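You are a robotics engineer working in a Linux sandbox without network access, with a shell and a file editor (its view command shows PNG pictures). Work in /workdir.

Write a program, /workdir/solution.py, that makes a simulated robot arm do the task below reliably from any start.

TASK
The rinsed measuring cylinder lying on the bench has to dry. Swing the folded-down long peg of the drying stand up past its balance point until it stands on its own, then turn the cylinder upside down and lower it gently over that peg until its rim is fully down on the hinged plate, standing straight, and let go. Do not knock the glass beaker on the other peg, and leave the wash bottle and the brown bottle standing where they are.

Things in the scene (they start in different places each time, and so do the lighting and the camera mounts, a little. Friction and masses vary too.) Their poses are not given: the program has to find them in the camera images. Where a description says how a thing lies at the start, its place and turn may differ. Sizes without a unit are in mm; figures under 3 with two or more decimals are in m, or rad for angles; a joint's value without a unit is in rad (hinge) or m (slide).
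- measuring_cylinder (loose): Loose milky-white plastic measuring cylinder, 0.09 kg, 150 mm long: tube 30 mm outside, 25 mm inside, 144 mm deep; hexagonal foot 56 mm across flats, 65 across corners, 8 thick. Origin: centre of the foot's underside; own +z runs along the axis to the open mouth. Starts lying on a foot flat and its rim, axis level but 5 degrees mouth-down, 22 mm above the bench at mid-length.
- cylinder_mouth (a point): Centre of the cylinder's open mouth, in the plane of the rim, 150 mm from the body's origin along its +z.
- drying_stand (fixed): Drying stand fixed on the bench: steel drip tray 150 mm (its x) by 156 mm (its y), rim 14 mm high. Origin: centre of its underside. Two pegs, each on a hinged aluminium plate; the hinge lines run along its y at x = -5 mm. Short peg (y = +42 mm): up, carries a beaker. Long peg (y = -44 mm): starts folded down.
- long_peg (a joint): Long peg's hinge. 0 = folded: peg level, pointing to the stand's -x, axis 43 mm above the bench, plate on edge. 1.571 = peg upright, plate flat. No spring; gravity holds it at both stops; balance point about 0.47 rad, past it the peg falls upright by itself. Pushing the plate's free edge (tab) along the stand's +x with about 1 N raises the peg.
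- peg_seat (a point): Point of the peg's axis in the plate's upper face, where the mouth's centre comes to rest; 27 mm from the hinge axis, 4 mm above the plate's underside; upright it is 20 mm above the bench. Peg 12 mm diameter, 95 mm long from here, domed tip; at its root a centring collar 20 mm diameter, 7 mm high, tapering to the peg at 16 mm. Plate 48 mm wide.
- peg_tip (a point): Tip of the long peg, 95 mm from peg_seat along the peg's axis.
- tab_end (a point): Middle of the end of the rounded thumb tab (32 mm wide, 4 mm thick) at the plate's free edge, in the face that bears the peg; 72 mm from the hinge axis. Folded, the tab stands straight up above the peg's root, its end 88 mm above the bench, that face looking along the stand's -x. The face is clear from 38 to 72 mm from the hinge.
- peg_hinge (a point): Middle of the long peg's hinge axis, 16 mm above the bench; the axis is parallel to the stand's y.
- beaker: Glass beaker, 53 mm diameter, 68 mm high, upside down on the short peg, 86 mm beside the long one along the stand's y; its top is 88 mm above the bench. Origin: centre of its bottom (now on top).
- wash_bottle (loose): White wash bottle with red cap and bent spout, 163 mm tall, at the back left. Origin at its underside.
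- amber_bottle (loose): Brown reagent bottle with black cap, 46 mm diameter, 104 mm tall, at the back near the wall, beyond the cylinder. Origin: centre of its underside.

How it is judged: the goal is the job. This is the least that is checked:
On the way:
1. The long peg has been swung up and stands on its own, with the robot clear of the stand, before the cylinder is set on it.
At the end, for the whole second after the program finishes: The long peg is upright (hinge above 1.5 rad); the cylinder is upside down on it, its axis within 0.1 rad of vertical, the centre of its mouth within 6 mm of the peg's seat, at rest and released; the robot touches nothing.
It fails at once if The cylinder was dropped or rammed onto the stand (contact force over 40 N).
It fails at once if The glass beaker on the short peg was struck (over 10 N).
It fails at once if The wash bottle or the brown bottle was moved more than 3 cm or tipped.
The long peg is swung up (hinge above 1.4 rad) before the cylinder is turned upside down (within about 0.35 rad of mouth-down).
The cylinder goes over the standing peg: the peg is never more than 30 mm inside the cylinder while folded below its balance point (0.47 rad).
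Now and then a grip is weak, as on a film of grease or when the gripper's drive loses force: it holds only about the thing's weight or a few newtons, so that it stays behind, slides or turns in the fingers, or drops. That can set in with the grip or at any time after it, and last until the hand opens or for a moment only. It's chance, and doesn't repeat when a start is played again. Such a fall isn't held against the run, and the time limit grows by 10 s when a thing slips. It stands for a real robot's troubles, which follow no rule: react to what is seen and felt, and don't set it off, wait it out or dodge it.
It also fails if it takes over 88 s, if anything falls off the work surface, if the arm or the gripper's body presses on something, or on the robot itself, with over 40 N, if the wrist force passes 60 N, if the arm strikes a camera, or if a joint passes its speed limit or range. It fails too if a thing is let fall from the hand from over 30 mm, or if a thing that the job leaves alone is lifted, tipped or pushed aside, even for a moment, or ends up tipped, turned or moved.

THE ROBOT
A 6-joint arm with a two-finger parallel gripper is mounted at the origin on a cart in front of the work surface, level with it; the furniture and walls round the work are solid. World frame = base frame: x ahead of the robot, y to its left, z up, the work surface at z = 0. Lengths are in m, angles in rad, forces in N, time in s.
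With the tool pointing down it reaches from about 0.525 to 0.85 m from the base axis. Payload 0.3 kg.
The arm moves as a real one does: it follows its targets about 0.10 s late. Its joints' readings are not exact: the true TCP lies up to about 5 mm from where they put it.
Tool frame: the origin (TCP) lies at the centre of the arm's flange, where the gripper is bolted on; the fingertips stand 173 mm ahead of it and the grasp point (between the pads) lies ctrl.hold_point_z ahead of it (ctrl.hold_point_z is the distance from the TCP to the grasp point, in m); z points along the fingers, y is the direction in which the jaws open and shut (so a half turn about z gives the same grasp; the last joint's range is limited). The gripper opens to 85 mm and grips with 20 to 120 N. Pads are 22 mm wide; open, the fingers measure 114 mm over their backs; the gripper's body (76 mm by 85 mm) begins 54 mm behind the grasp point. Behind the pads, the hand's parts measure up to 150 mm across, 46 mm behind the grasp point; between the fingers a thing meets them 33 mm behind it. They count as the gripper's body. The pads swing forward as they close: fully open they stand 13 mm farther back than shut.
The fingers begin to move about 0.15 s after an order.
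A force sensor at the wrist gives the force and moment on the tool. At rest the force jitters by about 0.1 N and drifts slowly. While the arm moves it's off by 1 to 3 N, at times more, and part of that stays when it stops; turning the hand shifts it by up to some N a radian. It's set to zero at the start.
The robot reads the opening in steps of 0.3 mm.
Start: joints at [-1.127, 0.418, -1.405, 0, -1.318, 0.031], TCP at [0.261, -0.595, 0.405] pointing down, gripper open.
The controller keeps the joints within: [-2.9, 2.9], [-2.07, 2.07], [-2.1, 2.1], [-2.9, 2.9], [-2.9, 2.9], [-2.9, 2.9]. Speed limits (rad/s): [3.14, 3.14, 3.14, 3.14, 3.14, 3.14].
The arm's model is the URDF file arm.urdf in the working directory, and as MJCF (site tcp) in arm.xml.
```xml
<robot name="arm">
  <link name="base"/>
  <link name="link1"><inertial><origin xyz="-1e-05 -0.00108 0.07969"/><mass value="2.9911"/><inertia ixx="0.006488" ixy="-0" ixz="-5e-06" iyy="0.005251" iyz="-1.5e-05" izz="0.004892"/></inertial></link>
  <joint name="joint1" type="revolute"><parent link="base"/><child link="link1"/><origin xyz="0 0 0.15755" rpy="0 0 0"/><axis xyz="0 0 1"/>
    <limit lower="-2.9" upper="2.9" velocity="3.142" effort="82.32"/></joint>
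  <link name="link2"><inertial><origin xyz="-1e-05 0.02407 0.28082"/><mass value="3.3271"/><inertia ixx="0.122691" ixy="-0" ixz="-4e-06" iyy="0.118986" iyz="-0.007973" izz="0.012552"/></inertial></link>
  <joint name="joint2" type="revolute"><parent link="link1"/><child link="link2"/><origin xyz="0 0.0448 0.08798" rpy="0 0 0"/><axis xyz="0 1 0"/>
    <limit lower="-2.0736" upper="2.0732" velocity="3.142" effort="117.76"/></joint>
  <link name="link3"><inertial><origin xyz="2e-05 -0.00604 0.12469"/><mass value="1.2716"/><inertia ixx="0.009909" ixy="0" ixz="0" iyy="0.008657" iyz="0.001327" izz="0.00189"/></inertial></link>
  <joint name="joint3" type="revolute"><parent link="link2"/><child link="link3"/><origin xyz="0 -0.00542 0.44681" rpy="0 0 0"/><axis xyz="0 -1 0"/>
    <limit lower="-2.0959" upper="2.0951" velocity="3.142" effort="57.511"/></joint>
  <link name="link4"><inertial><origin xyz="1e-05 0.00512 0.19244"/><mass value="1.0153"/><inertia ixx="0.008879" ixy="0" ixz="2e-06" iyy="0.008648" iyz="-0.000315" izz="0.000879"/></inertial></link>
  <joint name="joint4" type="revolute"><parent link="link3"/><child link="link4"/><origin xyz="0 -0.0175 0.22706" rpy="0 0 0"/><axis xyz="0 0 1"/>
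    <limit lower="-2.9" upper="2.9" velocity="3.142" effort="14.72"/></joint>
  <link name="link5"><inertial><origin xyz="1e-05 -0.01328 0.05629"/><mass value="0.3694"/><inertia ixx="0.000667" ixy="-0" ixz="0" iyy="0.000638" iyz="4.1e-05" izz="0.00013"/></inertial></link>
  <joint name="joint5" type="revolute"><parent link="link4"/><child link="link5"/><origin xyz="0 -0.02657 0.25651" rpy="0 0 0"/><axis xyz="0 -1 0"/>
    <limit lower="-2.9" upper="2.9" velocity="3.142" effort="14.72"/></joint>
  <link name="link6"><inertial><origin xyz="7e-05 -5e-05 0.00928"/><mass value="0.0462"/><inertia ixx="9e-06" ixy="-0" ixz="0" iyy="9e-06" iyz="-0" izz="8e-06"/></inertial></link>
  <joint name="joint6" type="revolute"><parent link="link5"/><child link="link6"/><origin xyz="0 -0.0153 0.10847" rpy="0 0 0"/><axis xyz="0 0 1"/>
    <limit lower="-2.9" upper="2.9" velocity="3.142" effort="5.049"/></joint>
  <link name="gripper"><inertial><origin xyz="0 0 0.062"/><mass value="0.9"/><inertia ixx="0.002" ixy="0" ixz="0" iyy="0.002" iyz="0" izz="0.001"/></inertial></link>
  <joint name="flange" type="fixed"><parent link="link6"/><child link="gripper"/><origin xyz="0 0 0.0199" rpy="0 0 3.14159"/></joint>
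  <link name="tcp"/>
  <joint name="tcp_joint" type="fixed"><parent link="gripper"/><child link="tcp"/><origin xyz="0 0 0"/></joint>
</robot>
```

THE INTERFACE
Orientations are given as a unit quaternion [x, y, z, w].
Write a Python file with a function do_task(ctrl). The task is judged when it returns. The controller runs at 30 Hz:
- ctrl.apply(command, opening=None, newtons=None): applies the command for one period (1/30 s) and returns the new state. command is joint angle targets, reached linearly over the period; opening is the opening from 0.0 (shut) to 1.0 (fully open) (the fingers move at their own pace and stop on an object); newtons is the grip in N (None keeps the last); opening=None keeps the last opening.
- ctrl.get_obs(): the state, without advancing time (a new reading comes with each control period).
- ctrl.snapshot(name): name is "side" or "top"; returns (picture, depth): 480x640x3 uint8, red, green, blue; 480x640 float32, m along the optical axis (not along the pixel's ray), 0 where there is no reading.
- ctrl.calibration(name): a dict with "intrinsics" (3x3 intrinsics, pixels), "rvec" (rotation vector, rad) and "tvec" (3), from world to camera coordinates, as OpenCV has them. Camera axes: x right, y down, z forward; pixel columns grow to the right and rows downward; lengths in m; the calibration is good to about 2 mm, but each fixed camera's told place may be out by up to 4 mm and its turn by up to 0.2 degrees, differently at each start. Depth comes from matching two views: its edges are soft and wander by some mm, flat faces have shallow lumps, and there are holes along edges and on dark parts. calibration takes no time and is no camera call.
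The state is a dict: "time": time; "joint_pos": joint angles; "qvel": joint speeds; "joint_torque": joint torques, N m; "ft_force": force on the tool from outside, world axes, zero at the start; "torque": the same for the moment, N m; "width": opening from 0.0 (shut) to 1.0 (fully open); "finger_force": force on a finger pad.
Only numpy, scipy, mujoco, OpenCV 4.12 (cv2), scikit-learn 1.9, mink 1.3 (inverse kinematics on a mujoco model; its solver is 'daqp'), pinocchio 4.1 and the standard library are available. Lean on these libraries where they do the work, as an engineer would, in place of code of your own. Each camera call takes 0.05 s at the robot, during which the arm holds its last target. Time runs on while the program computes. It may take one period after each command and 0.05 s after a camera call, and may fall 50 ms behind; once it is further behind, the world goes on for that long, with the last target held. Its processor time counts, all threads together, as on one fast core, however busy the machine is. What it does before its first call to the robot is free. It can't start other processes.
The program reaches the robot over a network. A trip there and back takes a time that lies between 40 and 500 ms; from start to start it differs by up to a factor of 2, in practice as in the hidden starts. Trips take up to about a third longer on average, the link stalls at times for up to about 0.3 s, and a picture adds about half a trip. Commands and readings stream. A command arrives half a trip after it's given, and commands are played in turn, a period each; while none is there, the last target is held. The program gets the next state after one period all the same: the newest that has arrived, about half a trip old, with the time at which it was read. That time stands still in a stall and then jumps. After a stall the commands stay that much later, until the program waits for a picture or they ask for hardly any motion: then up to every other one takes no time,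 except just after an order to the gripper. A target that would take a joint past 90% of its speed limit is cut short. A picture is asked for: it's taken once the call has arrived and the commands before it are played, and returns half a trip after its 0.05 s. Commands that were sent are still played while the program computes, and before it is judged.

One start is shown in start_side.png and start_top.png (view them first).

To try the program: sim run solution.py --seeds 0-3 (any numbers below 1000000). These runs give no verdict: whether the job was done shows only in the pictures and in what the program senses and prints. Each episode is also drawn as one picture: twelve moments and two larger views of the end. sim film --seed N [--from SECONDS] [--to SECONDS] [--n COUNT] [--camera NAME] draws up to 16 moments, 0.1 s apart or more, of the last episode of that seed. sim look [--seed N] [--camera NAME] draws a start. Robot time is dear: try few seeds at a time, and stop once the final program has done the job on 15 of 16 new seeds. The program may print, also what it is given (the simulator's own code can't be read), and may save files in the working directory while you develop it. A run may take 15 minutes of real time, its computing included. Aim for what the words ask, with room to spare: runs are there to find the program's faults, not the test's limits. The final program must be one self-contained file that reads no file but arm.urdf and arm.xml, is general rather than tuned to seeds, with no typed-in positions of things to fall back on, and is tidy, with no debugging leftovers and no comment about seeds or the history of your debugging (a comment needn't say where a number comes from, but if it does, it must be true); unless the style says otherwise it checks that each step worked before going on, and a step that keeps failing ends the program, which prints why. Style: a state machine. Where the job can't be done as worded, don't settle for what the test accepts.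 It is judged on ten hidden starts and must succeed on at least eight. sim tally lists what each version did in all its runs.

View /workdir/start_side.png

View /workdir/start_top.png

```bash
cd /workdir; ls -la; cat arm.xml; sim --help; sim run --help; nproc
```

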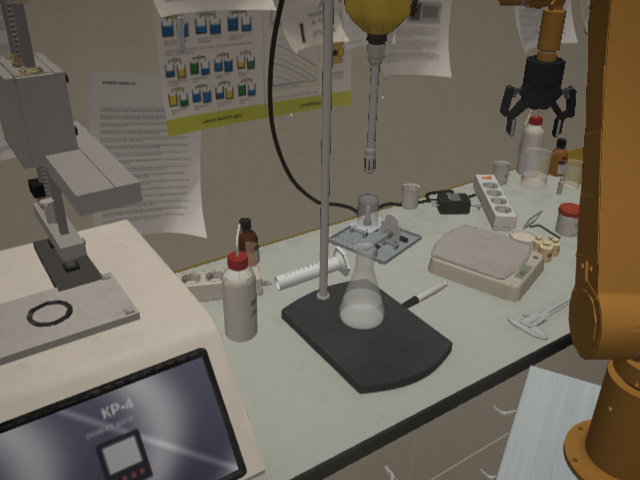

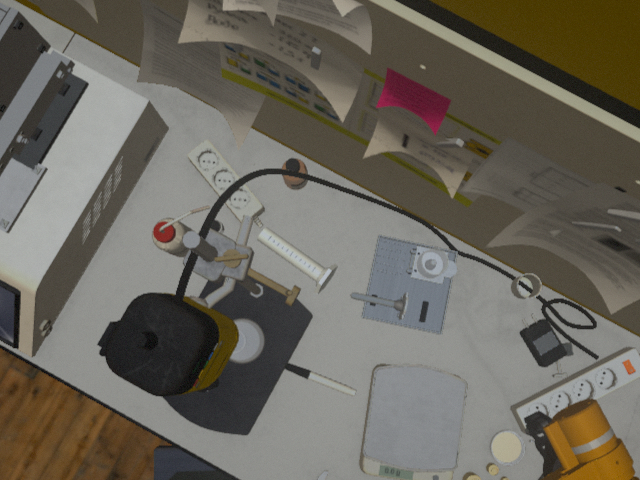

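```text
total 880
drwxr-xr-x  3 agent agent   4096 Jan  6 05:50 .
drwxr-xr-x 23 root  root    4096 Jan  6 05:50 ..
-rw-r--r--  1 agent agent   3018 Jan  1  1970 arm.urdf
-rw-r--r--  1 agent agent   2057 Jan  1  1970 arm.xml
drwxr-xr-x  2 agent agent   4096 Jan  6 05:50 pics
-rw-r--r--  1 agent agent 381287 Jan  1  1970 start_side.png
-rw-r--r--  1 agent agent 495349 Jan  1  1970 start_top.png
<mujoco model="arm">
  <compiler angle="radian" eulerseq="XYZ"/>
  <worldbody>
    <body name="link1" pos="0 0 0.15755" euler="0 0 0">
      <joint name="joint1" axis="0 0 1" range="-2.9 2.9" armature="1.8"/>
      <inertial pos="-1e-05 -0.00108 0.07969" mass="2.9911" fullinertia="0.006488 0.005251 0.004892 -0 -5e-06 -1.5e-05"/>
      <body name="link2" pos="0 0.0448 0.08798" euler="0 0 0">
        <joint name="joint2" axis="0 1 0" range="-2.0736 2.0732" armature="2.78"/>
        <inertial pos="-1e-05 0.02407 0.28082" mass="3.3271" fullinertia="0.122691 0.118986 0.012552 -0 -4e-06 -0.007973"/>
        <body name="link3" pos="0 -0.00542 0.44681" euler="0 0 0">
          <joint name="joint3" axis="0 -1 0" range="-2.0959 2.0951" armature="0.937"/>
          <inertial pos="2e-05 -0.00604 0.12469" mass="1.2716" fullinertia="0.009909 0.008657 0.00189 0 0 0.001327"/>
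          <body name="link4" pos="0 -0.0175 0.22706" euler="0 0 0">
            <joint name="joint4" axis="0 0 1" range="-2.9 2.9" armature="0.239"/>
            <inertial pos="1e-05 0.00512 0.19244" mass="1.0153" fullinertia="0.008879 0.008648 0.000879 0 2e-06 -0.000315"/>
            <body name="link5" pos="0 -0.02657 0.25651" euler="0 0 0">
              <joint name="joint5" axis="0 -1 0" range="-2.9 2.9" armature="0.238"/>
              <inertial pos="1e-05 -0.01328 0.05629" mass="0.3694" fullinertia="0.000667 0.000638 0.00013 -0 0 4.1e-05"/>
              <body name="link6" pos="0 -0.0153 0.10847" euler="0 0 0">
                <joint name="joint6" axis="0 0 1" range="-2.9 2.9" armature="0.0121"/>
                <inertial pos="7e-05 -5e-05 0.00928" mass="0.0462" fullinertia="9e-06 9e-06 8e-06 -0 0 -0"/>
                <body name="gripper" pos="0 0 0.0199" euler="0 0 3.14159">
                  <inertial pos="0 0 0.062" mass="0.9" diaginertia="0.002 0.002 0.001"/>
                  <site name="tcp" pos="0 0 0"/>
                </body>
              </body>
            </body>
          </body>
        </body>
      </body>
    </body>
  </worldbody>
</mujoco>usage: sim [-h] {run,look,film,tally} ...

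positional arguments:
  {run,look,film,tally}

options:
  -h, --help            show this help message and exit
usage: sim run [-h] [--seeds SEEDS] [--film] program

positional arguments:
  program

options:
  -h, --help     show this help message and exit
  --seeds SEEDS
  --film
4
```

```bash
cd /workdir; sim look --help; sim film --help; for s in 1 2 3; do sim look --seed $s; done; ls pics
mkdir -p data
cat > grab.py <<'E'
import numpy as np, pickle, os, time
def do_task(ctrl):
    o=ctrl.get_obs(); print(o, ctrl.hold_point_z, [a for a in dir(ctrl) if a[0]!='_'])
    d={}
    for n in ('top','side'):
        d[n]=[ctrl.snapshot(n) for _ in range(3)]
        d[n+'_cal']=ctrl.calibration(n)
        print(ctrl.get_obs()['time'])
    print(d['top_cal'],d['side_cal'])
    k=len(os.listdir('data'))
    pickle.dump(d,open('data/g%d_%d.pkl'%(k,os.getpid()),'wb'))
E
sim run grab.py --seeds 0-0; ls data
```

```text
usage: sim look [-h] [--seed SEED] [--camera CAMERA]

options:
  -h, --help       show this help message and exit
  --seed SEED
  --camera CAMERA
usage: sim film [-h] [--seed SEED] [--from START] [--to STOP] [--n N]
                [--camera CAMERA]

options:
  -h, --help       show this help message and exit
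  --seed SEED
  --from START
  --to STOP
  --n N
  --camera CAMERA
picture: /workdir/pics/look_1.png
picture: /workdir/pics/look_2.png
picture: /workdir/pics/look_3.png
look_1.png
look_2.png
look_3.png
seed 0: ran (2.53 s)
  peaks (forces smoothed over 0.04 s; joint_speed as a share of its limit): {'wrist_N': 0.06, 'joint_speed': 0.0}
  printed:
    {'time': 0.0, 'joint_pos': array([-1.12722398e+00,  4.18775882e-01, -1.40615093e+00,  2.14786359e-04,
           -1.31840203e+00,  3.07363122e-02]), 'qvel': array([ 0.00131387, -0.00732994, -0.00339581, -0.00098801, -0.0029039 ,
           -0.00021922]), 'joint_torque': array([ 4.96370080e-02, -2.92117963e+01,  1.14986832e+01, -5.44158930e-01,
           -6.89832448e-03,  2.55103786e-02]), 'ft_force': array([0., 0., 0.]), 'torque': array([-3.07194935e-05, -4.32233088e-04,  2.61462290e-04]), 'finger_force': 0.0, 'width': 1.0011709601873535} 0.1547 ['IKError', 'apply', 'calibration', 'get_obs', 'hold_point_z', 'snapshot']
    0.5583
    1.175
    {'intrinsics': array([[764.08645077,   0.        , 329.28452429],
           [  0.        , 764.08645077, 240.93861026],
           [  0.        ,   0.        ,   1.        ]]), 'rvec': array([ 2.16228366, -2.15321833,  0.13692856]), 'tvec': array([-0.26385511,  0.62652412,  1.31596633])} {'intrinsics': array([[636.20227719,   0.        , 317.51317783],
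           [  0.        , 636.20227719, 234.2369226 ],
           [  0.        ,   0.        ,   1.        ]]), 'rvec': array([ 0.54855647, -2.42804356,  1.47754365]), 'tvec': array([0.41700144, 0.30664874, 0.90041696])}
1 run
g0_942.pkl
```

View /workdir/pics/look_1.png

View /workdir/pics/look_2.png

View /workdir/pics/look_3.png

```bash
cd /workdir; ls pics; python -c "import matplotlib; print(matplotlib.__version__)"; sim look --seed 1 --camera foo
```

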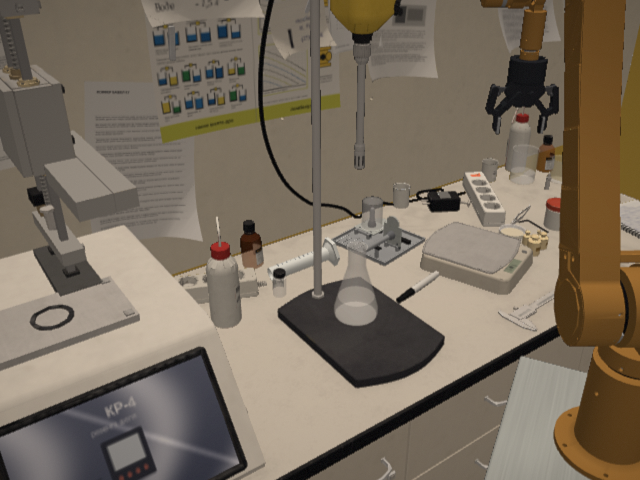

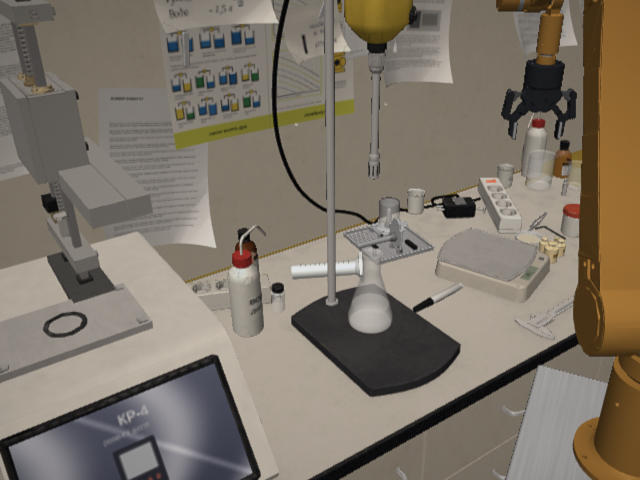

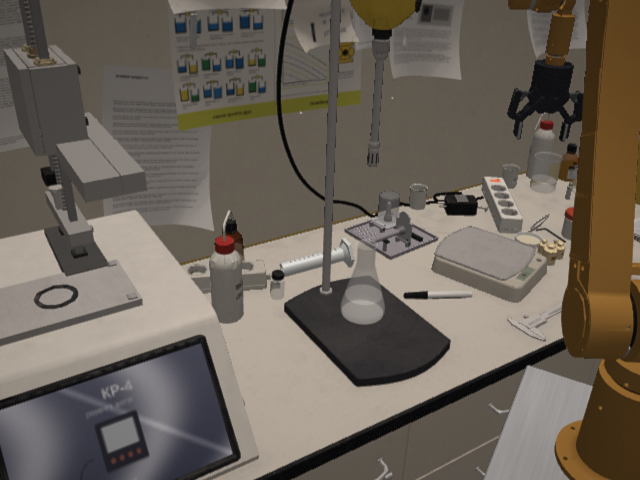

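```text
look_1.png
look_2.png
look_3.png
Traceback (most recent call last):
  File "<string>", line 1, in <module>
    import matplotlib; print(matplotlib.__version__)
    ^^^^^^^^^^^^^^^^^
ModuleNotFoundError: No module named 'matplotlib'
refused: cameras: side, top
```

```bash
cd /workdir; rm data/*; cat > grab.py <<'E'
import numpy as np, pickle, os, time
def do_task(ctrl):
    d={}
    for n in ('top','side'):
        d[n]=[ctrl.snapshot(n) for _ in range(3)]
        d[n+'_cal']=ctrl.calibration(n)
    print(ctrl.get_obs()['time'])
    k=int(abs(d['top_cal']['tvec'][0])*1e6)
    print(k)
    pickle.dump(d,open('data/g%d.pkl'%k,'wb'))
E
sim run grab.py --seeds 0-11 | tee log; python - <<'E'
import re,os
t=open('log').read()
for s,k in re.findall(r'seed (\d+).*?printed:\s+\S+\s+(\d+)',t,flags=re.S): os.rename(f'data/g{k}.pkl',f'data/s{s}.pkl')
E
cat > viz.py <<'E'
import numpy as np, cv2, pickle
def cloud(dep,cal):
    K=cal['intrinsics'];R=cv2.Rodrigues(cal['rvec'])[0];t=cal['tvec']
    v,u=np.mgrid[:480,:640]
    P=np.stack([(u-K[0,2])/K[0,0]*dep,(v-K[1,2])/K[1,1]*dep,dep],-1)
    return (P-t)@R
def load(s): return pickle.load(open(f'data/s{s}.pkl','rb'))
def col(z,lo,hi,valid=None):
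    im=cv2.applyColorMap(np.clip((z-lo)/(hi-lo)*255,0,255).astype(np.uint8),cv2.COLORMAP_TURBO)
    if valid is not None: im[~valid]=0
    return im
E
python - <<'E'
from viz import *
d=load(0)
for n in('top','side'):
    R=cv2.Rodrigues(d[n+'_cal']['rvec'])[0];print(-R.T@d[n+'_cal']['tvec'])
im,dep=d['top'][0];P=cloud(dep,d['top_cal'])
c=(slice(190,370),slice(230,490))
a=cv2.resize(im[c][...,::-1],None,fx=4,fy=4,interpolation=cv2.INTER_CUBIC)
b=cv2.resize(col(P[...,2],-.01,.1,dep>0)[c],None,fx=4,fy=4,interpolation=cv2.INTER_NEAREST)
cv2.imwrite('pics/a.png',np.vstack([a,b]))
# world map
M=np.zeros((900,900,3),np.uint8)
pts=[];
for n in('top','side'):
    im,dep=d[n][0];P=cloud(dep,d[n+'_cal']);pts.append(P[dep>0])
P=np.vstack(pts);P=P[np.argsort(P[:,2])]
r=((1.2-P[:,0])*600).astype(int);cc=((0.7-P[:,1])*600).astype(int);ok=(r>=0)&(r<900)&(cc>=0)&(cc<900)&(P[:,2]>-.05)
M[r[ok],cc[ok]]=col(P[ok,2][:,None],-.02,.6)[:,0]
for x in np.arange(0,1.21,.1): cv2.line(M,(0,int((1.2-x)*600)),(900,int((1.2-x)*600)),(90,90,90));cv2.putText(M,'%.1f'%x,(0,int((1.2-x)*600)),0,.5,(255,255,255))
for y in np.arange(-.7,.71,.1): cv2.line(M,(int((.7-y)*600),0),(int((.7-y)*600),900),(90,90,90));cv2.putText(M,'%.1f'%y,(int((.7-y)*600),890),0,.5,(255,255,255))
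cv2.imwrite('pics/b.png',M)
E
```

View /workdir/pics/a.png

View /workdir/pics/b.png

```text
seed 0: ran (2.53 s)
  peaks (forces smoothed over 0.04 s; joint_speed as a share of its limit): {'wrist_N': 0.06, 'joint_speed': 0.0}
  printed:
    1.175
    263855
seed 1: ran (2.53 s)
  peaks (forces smoothed over 0.04 s; joint_speed as a share of its limit): {'wrist_N': 0.06, 'joint_speed': 0.0}
  printed:
    1.175
    269861
seed 2: ran (2.28 s)
  peaks (forces smoothed over 0.04 s; joint_speed as a share of its limit): {'wrist_N': 0.06, 'joint_speed': 0.0}
  printed:
    0.95
    255842
seed 3: ran (2.4 s)
  peaks (forces smoothed over 0.04 s; joint_speed as a share of its limit): {'wrist_N': 0.06, 'joint_speed': 0.0}
  printed:
    1.0583
    264692
seed 4: ran (2.31 s)
  peaks (forces smoothed over 0.04 s; joint_speed as a share of its limit): {'wrist_N': 0.06, 'joint_speed': 0.0}
  printed:
    0.9667
    262029
seed 5: ran (2.53 s)
  peaks (forces smoothed over 0.04 s; joint_speed as a share of its limit): {'wrist_N': 0.06, 'joint_speed': 0.0}
  printed:
    1.1833
    264893
seed 6: ran (2.63 s)
  peaks (forces smoothed over 0.04 s; joint_speed as a share of its limit): {'wrist_N': 0.06, 'joint_speed': 0.0}
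  printed:
    1.275
    296026
seed 7: ran (2.6 s)
  peaks (forces smoothed over 0.04 s; joint_speed as a share of its limit): {'wrist_N': 0.06, 'joint_speed': 0.0}
  printed:
    1.2417
    290028
seed 8: ran (2.23 s)
  peaks (forces smoothed over 0.04 s; joint_speed as a share of its limit): {'wrist_N': 0.06, 'joint_speed': 0.0}
  printed:
    0.8917
    268838
seed 9: ran (2.37 s)
  peaks (forces smoothed over 0.04 s; joint_speed as a share of its limit): {'wrist_N': 0.06, 'joint_speed': 0.0}
  printed:
    1.025
    265577
seed 10: ran (2.42 s)
  peaks (forces smoothed over 0.04 s; joint_speed as a share of its limit): {'wrist_N': 0.06, 'joint_speed': 0.0}
  printed:
    1.075
    278040
seed 11: ran (2.49 s)
  peaks (forces smoothed over 0.04 s; joint_speed as a share of its limit): {'wrist_N': 0.06, 'joint_speed': 0.0}
  printed:
    1.1417
    277641
12 run
[ 0.4587545  -0.25908627  1.38431859]
[0.076515   0.77259135 0.6898713 ]
```

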